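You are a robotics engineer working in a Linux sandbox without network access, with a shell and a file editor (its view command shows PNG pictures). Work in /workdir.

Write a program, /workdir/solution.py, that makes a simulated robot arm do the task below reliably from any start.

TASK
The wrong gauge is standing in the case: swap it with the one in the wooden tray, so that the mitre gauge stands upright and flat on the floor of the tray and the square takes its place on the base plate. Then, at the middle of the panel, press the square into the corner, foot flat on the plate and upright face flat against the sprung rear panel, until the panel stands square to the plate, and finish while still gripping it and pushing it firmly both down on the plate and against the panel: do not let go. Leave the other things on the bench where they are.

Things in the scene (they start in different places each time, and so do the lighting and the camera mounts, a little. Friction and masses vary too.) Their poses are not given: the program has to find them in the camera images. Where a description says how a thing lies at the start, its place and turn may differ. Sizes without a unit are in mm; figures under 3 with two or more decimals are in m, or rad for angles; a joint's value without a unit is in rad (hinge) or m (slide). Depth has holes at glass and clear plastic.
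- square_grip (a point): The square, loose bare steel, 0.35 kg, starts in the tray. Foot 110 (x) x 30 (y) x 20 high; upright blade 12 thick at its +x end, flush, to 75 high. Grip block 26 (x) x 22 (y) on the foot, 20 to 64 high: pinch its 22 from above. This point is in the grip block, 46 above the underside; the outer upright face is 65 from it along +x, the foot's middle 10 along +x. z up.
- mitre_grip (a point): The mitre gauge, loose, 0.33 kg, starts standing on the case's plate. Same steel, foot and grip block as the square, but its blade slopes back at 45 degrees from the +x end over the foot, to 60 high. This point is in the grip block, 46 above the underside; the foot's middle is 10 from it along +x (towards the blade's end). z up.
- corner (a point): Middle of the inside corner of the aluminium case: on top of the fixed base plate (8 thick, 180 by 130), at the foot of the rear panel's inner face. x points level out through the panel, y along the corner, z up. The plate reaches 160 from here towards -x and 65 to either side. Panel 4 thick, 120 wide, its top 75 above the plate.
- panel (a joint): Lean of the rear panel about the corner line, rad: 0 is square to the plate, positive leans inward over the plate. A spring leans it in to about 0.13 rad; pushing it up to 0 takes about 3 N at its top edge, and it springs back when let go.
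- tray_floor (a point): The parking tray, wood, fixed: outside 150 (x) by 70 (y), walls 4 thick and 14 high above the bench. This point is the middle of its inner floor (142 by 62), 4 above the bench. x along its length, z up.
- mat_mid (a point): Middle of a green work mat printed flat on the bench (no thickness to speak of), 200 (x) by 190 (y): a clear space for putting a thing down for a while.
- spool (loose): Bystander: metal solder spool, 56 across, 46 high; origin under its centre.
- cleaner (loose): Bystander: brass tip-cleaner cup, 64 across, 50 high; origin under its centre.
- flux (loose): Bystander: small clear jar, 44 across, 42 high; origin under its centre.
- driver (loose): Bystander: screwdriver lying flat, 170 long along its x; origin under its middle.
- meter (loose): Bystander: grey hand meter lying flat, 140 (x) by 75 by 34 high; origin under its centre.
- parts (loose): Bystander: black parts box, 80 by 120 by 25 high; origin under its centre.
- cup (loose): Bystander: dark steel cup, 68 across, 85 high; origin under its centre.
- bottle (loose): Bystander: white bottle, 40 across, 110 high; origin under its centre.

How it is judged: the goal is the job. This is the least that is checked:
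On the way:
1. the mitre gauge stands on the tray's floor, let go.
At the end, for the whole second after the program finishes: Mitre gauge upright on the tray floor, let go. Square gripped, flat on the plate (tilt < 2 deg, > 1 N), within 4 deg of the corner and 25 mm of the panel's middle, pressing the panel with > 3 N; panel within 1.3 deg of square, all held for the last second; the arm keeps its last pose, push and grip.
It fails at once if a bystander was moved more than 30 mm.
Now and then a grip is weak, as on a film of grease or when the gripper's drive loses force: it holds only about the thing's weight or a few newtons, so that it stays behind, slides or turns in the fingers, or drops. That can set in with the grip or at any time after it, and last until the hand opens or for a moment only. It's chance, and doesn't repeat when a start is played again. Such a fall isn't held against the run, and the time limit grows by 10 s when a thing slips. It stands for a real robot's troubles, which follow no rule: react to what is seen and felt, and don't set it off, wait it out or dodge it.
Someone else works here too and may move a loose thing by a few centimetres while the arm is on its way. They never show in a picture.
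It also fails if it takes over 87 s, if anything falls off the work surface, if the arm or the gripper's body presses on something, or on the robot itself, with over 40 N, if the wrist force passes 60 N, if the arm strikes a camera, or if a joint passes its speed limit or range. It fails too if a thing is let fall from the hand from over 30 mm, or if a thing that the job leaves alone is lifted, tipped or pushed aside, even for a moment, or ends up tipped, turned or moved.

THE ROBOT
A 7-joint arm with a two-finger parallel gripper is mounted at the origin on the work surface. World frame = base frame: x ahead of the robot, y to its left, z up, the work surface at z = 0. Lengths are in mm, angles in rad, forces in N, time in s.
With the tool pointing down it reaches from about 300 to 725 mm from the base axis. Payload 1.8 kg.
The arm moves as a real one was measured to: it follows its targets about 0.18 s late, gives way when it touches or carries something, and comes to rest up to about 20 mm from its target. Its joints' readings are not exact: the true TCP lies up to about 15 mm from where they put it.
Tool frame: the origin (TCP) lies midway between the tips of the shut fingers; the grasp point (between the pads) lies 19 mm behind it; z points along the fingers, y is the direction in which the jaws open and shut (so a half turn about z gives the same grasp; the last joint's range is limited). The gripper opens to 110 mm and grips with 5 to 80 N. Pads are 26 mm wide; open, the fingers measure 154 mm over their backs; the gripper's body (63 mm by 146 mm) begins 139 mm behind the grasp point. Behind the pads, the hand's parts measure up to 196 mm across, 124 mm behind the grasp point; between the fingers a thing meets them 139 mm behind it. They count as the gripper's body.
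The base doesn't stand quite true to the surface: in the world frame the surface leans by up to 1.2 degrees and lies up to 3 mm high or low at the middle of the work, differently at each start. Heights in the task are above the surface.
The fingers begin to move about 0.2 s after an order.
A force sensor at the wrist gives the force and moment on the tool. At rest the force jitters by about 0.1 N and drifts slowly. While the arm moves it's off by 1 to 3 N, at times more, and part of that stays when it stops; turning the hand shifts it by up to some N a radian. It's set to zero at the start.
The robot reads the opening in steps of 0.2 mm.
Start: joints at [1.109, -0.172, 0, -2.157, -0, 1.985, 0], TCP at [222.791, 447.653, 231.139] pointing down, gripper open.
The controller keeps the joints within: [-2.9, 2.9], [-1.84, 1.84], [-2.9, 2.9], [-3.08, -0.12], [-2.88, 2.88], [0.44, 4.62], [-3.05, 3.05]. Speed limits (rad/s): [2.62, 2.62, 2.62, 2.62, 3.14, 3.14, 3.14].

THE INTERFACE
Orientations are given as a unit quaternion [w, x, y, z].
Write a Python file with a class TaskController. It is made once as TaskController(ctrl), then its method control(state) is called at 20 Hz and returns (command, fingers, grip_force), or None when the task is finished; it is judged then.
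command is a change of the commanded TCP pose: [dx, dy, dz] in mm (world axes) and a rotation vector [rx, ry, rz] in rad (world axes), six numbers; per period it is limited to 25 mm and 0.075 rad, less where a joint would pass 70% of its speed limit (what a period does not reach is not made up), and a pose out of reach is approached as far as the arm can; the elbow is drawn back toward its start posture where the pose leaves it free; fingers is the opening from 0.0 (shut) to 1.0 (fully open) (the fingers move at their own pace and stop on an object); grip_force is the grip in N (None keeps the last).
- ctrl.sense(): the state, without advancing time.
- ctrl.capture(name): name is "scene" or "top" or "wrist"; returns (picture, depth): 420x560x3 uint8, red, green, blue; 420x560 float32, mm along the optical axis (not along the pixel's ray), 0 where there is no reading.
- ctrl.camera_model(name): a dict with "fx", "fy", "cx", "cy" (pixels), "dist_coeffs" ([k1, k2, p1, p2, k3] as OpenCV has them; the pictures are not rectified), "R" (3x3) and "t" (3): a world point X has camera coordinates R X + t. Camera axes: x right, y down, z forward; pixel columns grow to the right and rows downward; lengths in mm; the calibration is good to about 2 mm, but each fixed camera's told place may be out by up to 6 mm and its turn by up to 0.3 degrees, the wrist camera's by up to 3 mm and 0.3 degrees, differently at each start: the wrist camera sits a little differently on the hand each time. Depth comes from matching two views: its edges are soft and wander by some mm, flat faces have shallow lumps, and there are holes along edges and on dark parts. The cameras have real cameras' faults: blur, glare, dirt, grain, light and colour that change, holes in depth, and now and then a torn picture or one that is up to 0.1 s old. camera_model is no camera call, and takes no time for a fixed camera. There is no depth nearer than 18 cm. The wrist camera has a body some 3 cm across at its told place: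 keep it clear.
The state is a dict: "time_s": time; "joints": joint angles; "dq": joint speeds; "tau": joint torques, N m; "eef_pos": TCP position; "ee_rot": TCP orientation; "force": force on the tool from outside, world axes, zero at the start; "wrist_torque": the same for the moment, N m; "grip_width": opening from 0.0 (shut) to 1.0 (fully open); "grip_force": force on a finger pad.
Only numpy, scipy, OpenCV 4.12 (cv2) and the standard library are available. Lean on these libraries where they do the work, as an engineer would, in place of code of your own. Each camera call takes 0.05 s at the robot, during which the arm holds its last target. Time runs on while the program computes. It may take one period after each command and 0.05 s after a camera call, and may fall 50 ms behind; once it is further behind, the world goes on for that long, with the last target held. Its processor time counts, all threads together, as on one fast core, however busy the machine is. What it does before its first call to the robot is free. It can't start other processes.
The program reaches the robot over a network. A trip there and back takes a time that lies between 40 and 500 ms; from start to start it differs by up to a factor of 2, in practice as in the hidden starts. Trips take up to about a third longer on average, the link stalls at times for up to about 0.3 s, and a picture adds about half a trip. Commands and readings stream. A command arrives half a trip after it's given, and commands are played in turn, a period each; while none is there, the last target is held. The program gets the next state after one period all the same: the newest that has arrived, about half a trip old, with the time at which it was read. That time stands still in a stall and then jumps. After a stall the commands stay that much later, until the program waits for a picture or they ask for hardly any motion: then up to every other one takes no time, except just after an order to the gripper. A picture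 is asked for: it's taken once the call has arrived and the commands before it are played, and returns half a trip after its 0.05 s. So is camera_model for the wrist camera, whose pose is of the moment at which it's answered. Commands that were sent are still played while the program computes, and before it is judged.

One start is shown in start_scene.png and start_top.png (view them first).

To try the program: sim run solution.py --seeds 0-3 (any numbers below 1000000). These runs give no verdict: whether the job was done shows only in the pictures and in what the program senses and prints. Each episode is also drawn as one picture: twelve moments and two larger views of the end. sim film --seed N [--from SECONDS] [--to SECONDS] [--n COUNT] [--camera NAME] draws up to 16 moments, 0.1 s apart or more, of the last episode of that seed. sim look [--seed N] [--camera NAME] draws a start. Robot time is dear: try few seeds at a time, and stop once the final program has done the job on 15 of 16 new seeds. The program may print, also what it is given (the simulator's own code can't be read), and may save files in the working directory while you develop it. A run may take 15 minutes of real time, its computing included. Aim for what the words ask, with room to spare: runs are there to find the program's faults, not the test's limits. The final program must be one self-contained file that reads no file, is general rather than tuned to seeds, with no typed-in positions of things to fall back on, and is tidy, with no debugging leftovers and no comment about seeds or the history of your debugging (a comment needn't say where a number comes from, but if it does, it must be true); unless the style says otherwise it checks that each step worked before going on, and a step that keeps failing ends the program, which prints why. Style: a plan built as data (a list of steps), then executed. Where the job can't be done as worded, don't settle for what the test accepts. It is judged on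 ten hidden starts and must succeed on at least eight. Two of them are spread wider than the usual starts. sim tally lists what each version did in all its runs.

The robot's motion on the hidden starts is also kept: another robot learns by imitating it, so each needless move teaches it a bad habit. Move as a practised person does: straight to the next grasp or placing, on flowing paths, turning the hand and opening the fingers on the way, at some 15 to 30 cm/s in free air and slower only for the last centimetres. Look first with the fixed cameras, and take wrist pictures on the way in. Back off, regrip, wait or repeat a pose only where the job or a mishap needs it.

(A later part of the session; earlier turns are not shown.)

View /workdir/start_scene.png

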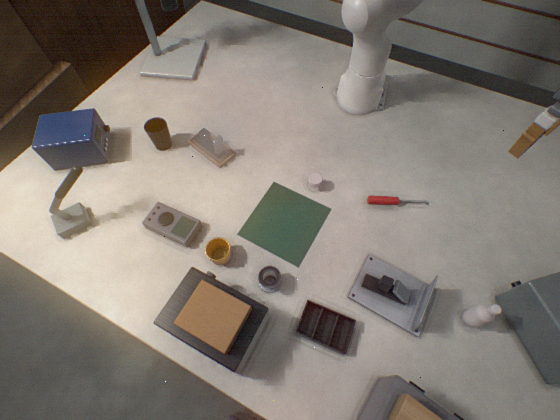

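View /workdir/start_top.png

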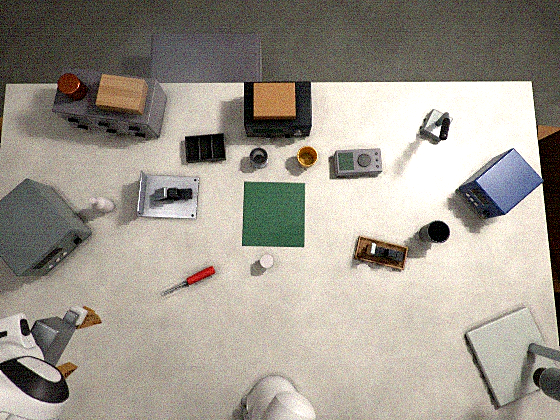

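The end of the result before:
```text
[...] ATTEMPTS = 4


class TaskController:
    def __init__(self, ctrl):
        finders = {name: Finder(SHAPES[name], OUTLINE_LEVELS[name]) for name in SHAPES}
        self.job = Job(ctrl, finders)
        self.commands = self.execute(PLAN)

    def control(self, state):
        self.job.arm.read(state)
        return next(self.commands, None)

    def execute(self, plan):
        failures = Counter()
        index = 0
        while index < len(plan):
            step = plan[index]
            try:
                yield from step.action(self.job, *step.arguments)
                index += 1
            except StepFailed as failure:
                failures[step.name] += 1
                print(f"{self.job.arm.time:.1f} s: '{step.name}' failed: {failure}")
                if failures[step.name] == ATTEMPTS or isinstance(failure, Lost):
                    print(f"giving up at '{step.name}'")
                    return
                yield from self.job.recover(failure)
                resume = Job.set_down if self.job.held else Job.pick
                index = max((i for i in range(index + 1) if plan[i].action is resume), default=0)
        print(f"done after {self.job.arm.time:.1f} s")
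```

```bash
cd /workdir && sim run solution.py --seeds 208-215 2>&1 | sed 's/(forces.*limit)//' | grep -v printed:; sim tally | tail -20
```

View /workdir/pics/film_86_206.png

```text
seed 208: ran (34.06 s, 0.6 s of it while the program computed)
  peaks : {'wrist_N': 21.77, 'joint_speed': 0.35}
    square -0.1 mm from the corner, -9.0 mm from the middle, turned -0.4 deg, tilted 0.2 deg, pushed 16.0 N forward and 17.7 N down; panel leans -0.3 deg
    done after 32.7 s
seed 209: ran (32.87 s, 0.59 s of it while the program computed)
  peaks : {'wrist_N': 20.31, 'joint_speed': 0.3}
    square -0.3 mm from the corner, -6.0 mm from the middle, turned -0.3 deg, tilted 0.4 deg, pushed 14.7 N forward and 18.0 N down; panel leans -0.3 deg
    done after 31.5 s
seed 210: ran (30.36 s, 0.55 s of it while the program computed)
  peaks : {'wrist_N': 18.97, 'joint_speed': 0.27}
    square -0.3 mm from the corner, -8.9 mm from the middle, turned -0.3 deg, tilted 0.5 deg, pushed 14.2 N forward and 16.1 N down; panel leans -0.3 deg
    done after 29.0 s
seed 211: ran (32.95 s, 0.54 s of it while the program computed)
  peaks : {'wrist_N': 18.9, 'joint_speed': 0.29}
    23.1 s: 'stand the square on the plate' failed: the grip has gone weak
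    square -0.2 mm from the corner, -2.2 mm from the middle, turned -0.4 deg, tilted 0.4 deg, pushed 14.0 N forward and 16.3 N down; panel leans 0.0 deg
    done after 31.6 s
seed 212: ran (31.13 s, 0.72 s of it while the program computed)
  peaks : {'wrist_N': 18.91, 'joint_speed': 0.27}
    square -0.1 mm from the corner, -6.9 mm from the middle, turned -0.1 deg, tilted 0.5 deg, pushed 13.6 N forward and 16.7 N down; panel leans -0.1 deg
    done after 29.8 s
seed 213: ran (29.96 s, 0.6 s of it while the program computed)
  peaks : {'wrist_N': 18.91, 'joint_speed': 0.25}
    square -0.1 mm from the corner, -8.2 mm from the middle, turned -0.5 deg, tilted 0.6 deg, pushed 14.4 N forward and 16.8 N down; panel leans -0.4 deg
    done after 28.6 s
seed 214: ran (33.1 s, 0.62 s of it while the program computed)
  peaks : {'wrist_N': 20.13, 'joint_speed': 0.27}
    square -0.2 mm from the corner, -0.7 mm from the middle, turned -0.7 deg, tilted 0.1 deg, pushed 14.7 N forward and 17.0 N down; panel leans -0.0 deg
    done after 31.7 s
seed 215: ran (31.42 s, 0.57 s of it while the program computed)
  peaks : {'wrist_N': 18.25, 'joint_speed': 0.36}
    square -0.4 mm from the corner, -1.8 mm from the middle, turned -0.4 deg, tilted 0.2 deg, pushed 14.3 N forward and 16.2 N down; panel leans 0.1 deg
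    done after 30.0 s
seed 208 drawn, picture: /workdir/pics/film_94_208.png
seed 209 drawn, picture: /workdir/pics/film_94_209.png
seed 210 drawn, picture: /workdir/pics/film_94_210.png
seed 211 drawn, picture: /workdir/pics/film_94_211.png
seed 212 drawn, picture: /workdir/pics/film_94_212.png
seed 213 drawn, picture: /workdir/pics/film_94_213.png
seed 214 drawn, picture: /workdir/pics/film_94_214.png
seed 215 drawn, picture: /workdir/pics/film_94_215.png
8 run
versions 1-1: 20 runs
version 2, probe2.py: 2 runs, on seeds 1-2; peak wrist force 0 N, highest fall 0 mm, largest shift of a thing to be left alone 0 mm
version 3, probe2.py: 2 runs, on seeds 1-2; peak wrist force 21 N, highest fall 0 mm, largest shift of a thing to be left alone 0 mm
version 4, dev.py: 2 runs, on seeds 1-2; peak wrist force 21 N, highest fall 0 mm, largest shift of a thing to be left alone 0 mm
version 5, dev.py: 6 runs, on seeds 3-8; peak wrist force 17 N, highest fall 0 mm, largest shift of a thing to be left alone 0 mm
version 6, dev.py: 8 runs, on seeds 9-16; peak wrist force 24 N, highest fall 0 mm, largest shift of a thing to be left alone 0 mm
version 7, dev.py: 8 runs, on seeds 20-27; peak wrist force 24 N, highest fall 62 mm, largest shift of a thing to be left alone 0 mm
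version 8, dev.py: 5 runs, on seeds 30-34; peak wrist force 22 N, highest fall 0 mm, largest shift of a thing to be left alone 0 mm
version 9, dev.py: 3 runs, on seeds 40-42; peak wrist force 23 N, highest fall 0 mm, largest shift of a thing to be left alone 0 mm
version 10, solution.py: 16 runs, on seeds 100-115; peak wrist force 22 N, highest fall 0 mm, largest shift of a thing to be left alone 0 mm
version 11, dev.py: 4 runs, on seeds 16,42,109-110; peak wrist force 22 N, highest fall 0 mm, largest shift of a thing to be left alone 0 mm
version 12, dev.py: 2 runs, on seeds 42,110; peak wrist force 20 N, highest fall 0 mm, largest shift of a thing to be left alone 0 mm
version 13, solution.py as it stands: 16 runs, on seeds 200-215; peak wrist force 24 N, highest fall 0 mm, largest shift of a thing to be left alone 0 mm
```

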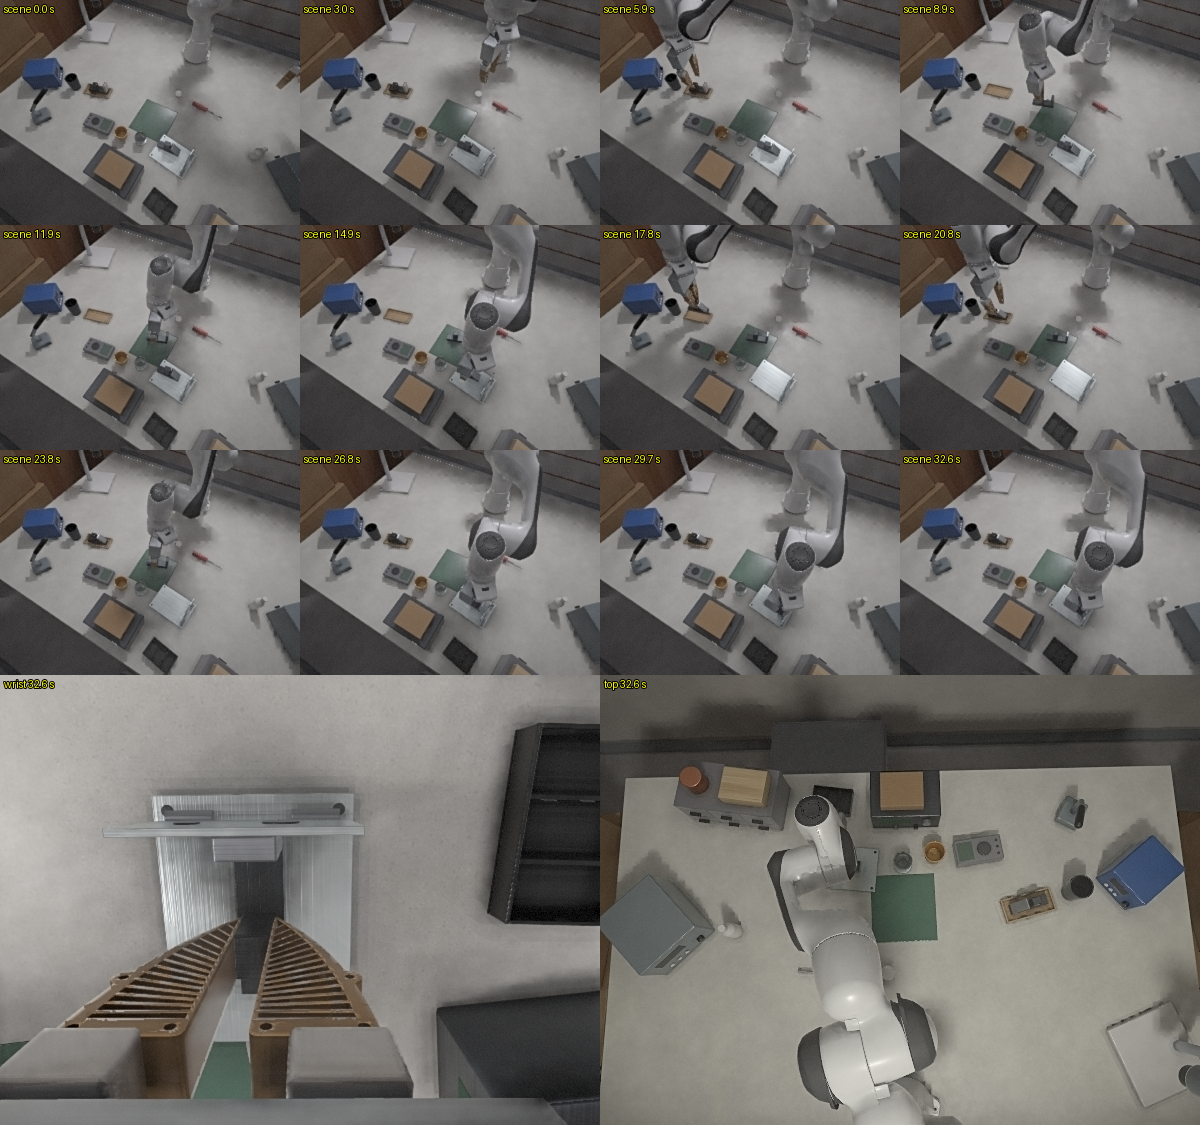

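```bash
cd /workdir && python3 -c "
import cv2,glob,numpy as np
for k,r in enumerate((range(200,208),range(208,216))):
    t=[]
    for s in r:
        im=cv2.imread(sorted(glob.glob(f'pics/film_*_{s}.png'))[-1])[675:]
        im=cv2.resize(im,(900,338),interpolation=cv2.INTER_AREA); cv2.putText(im,str(s),(380,30),0,1,(0,255,255),2); t.append(im)
    cv2.imwrite(f'm{k}.png',np.vstack([np.hstack(t[i:i+2]) for i in range(0,8,2)]))
"
```

View /workdir/m0.png

View /workdir/m1.png

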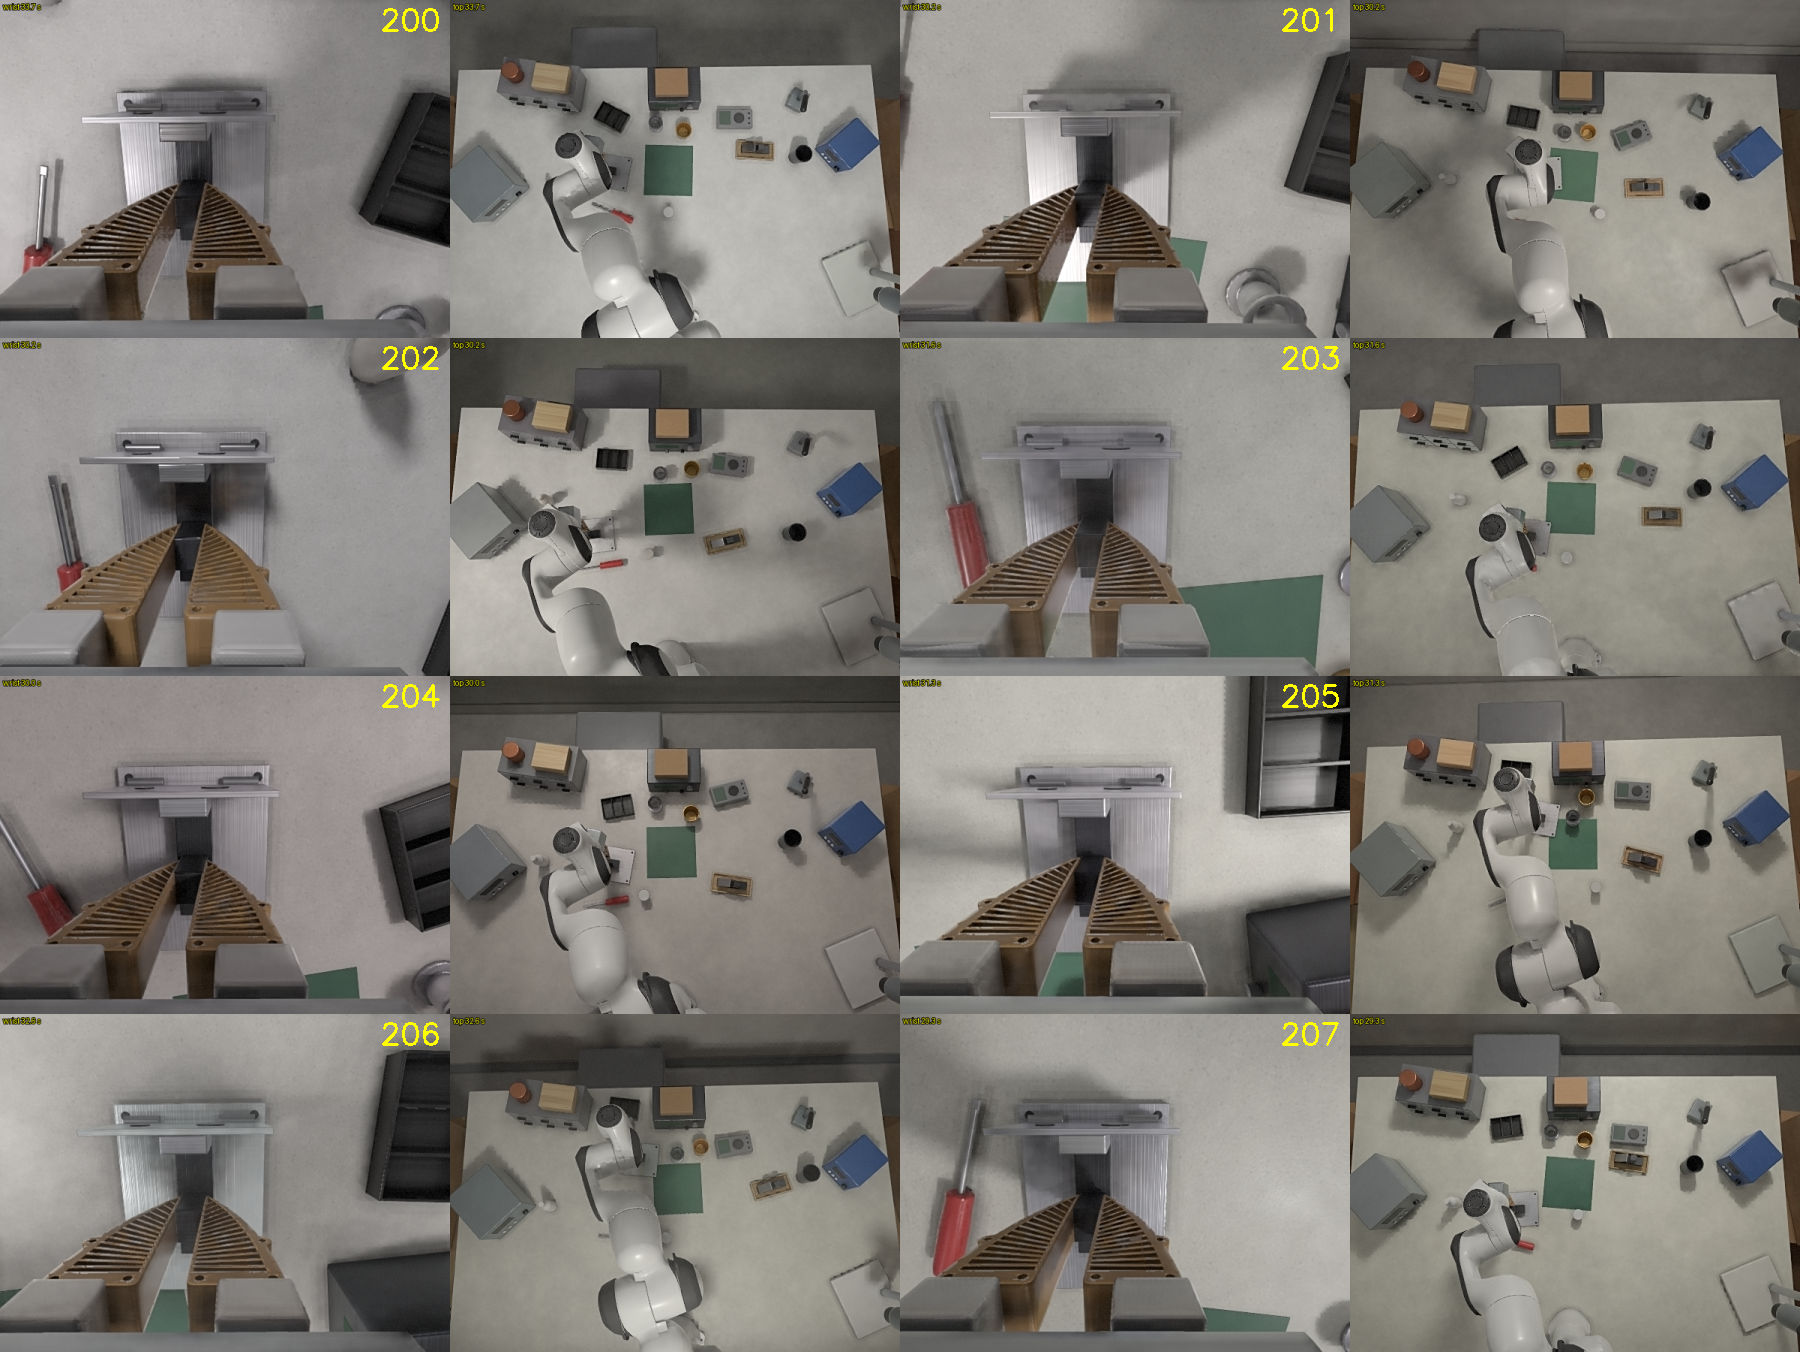

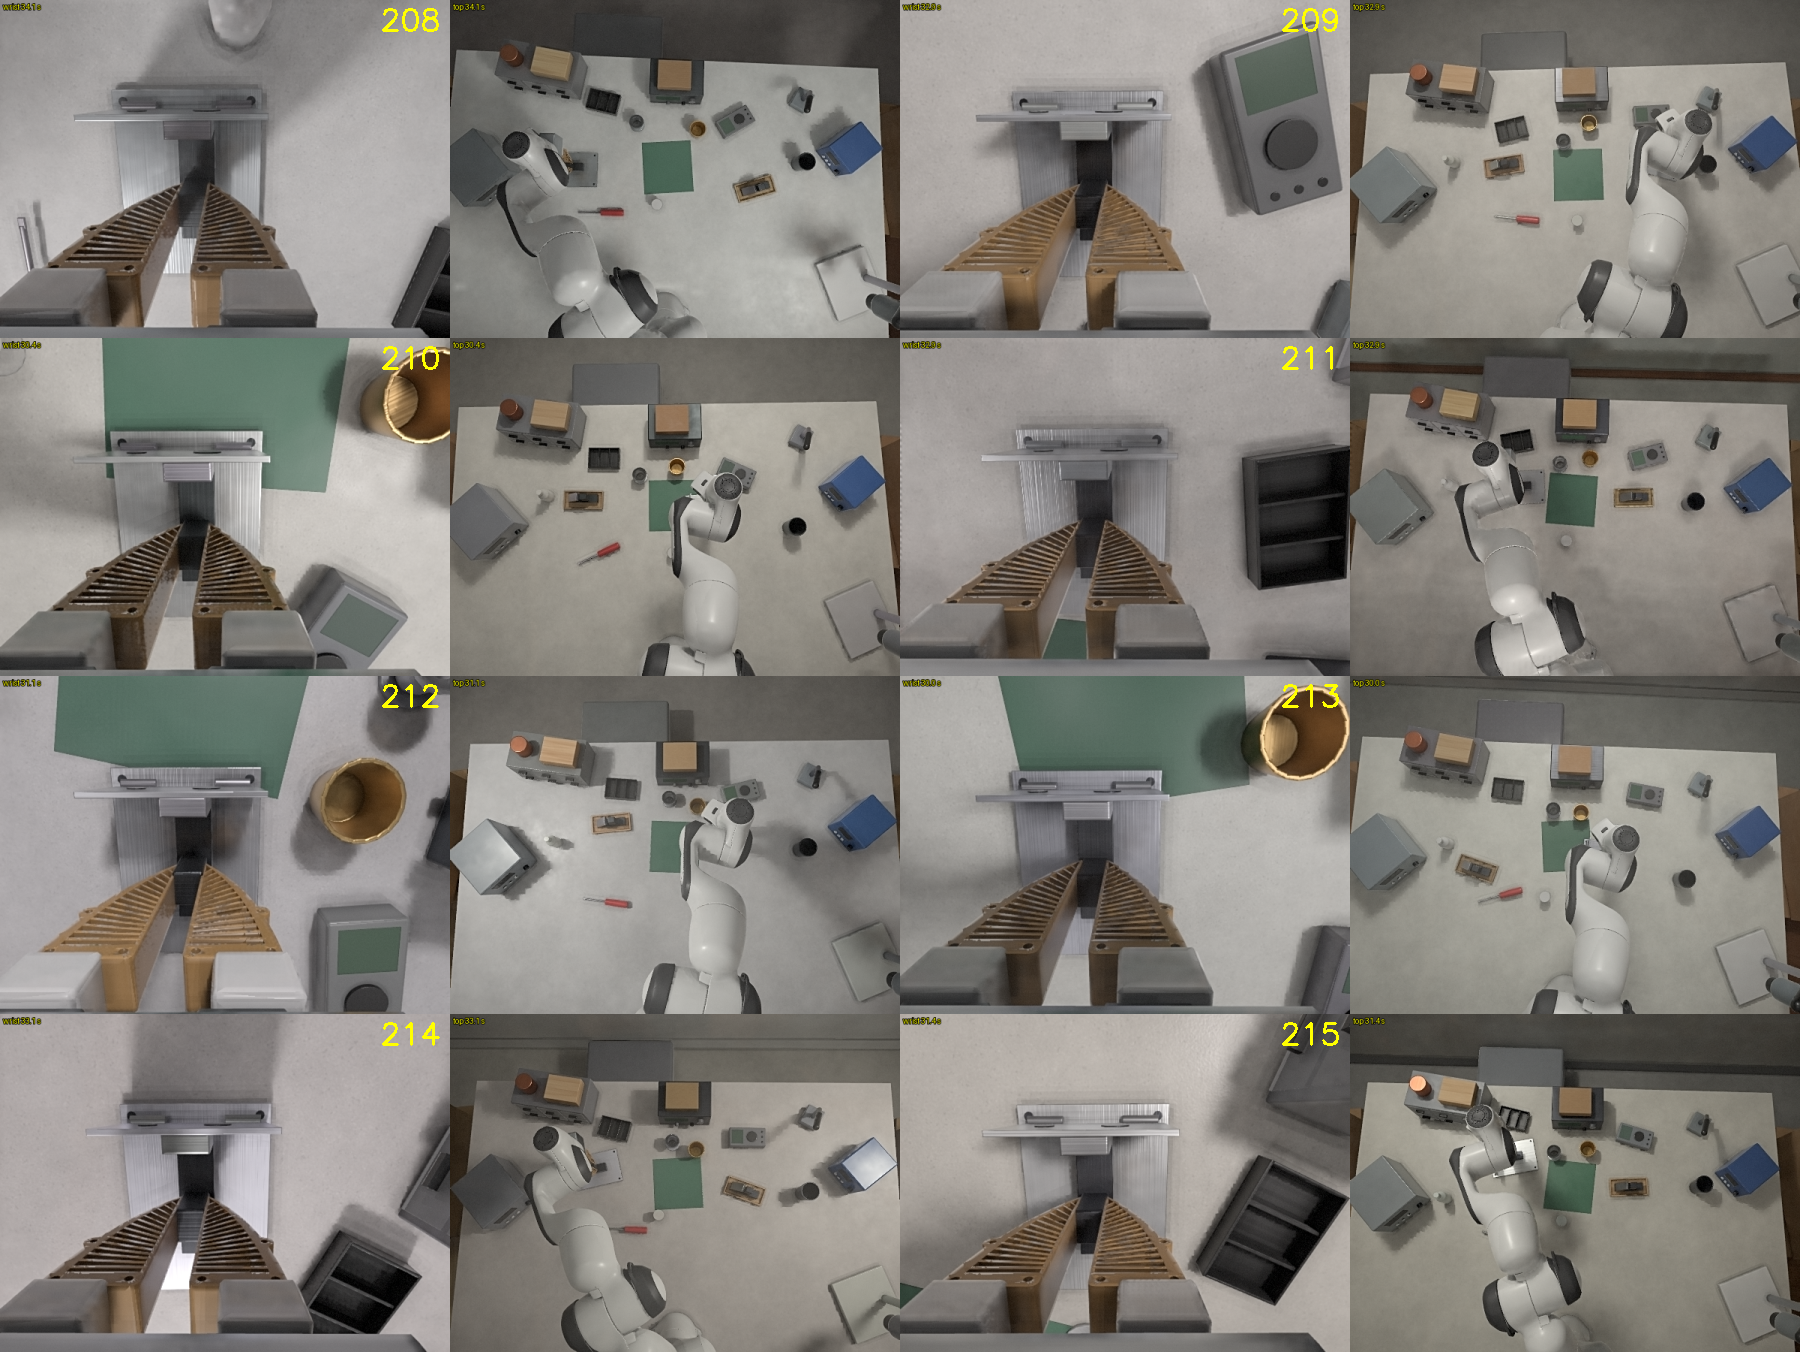

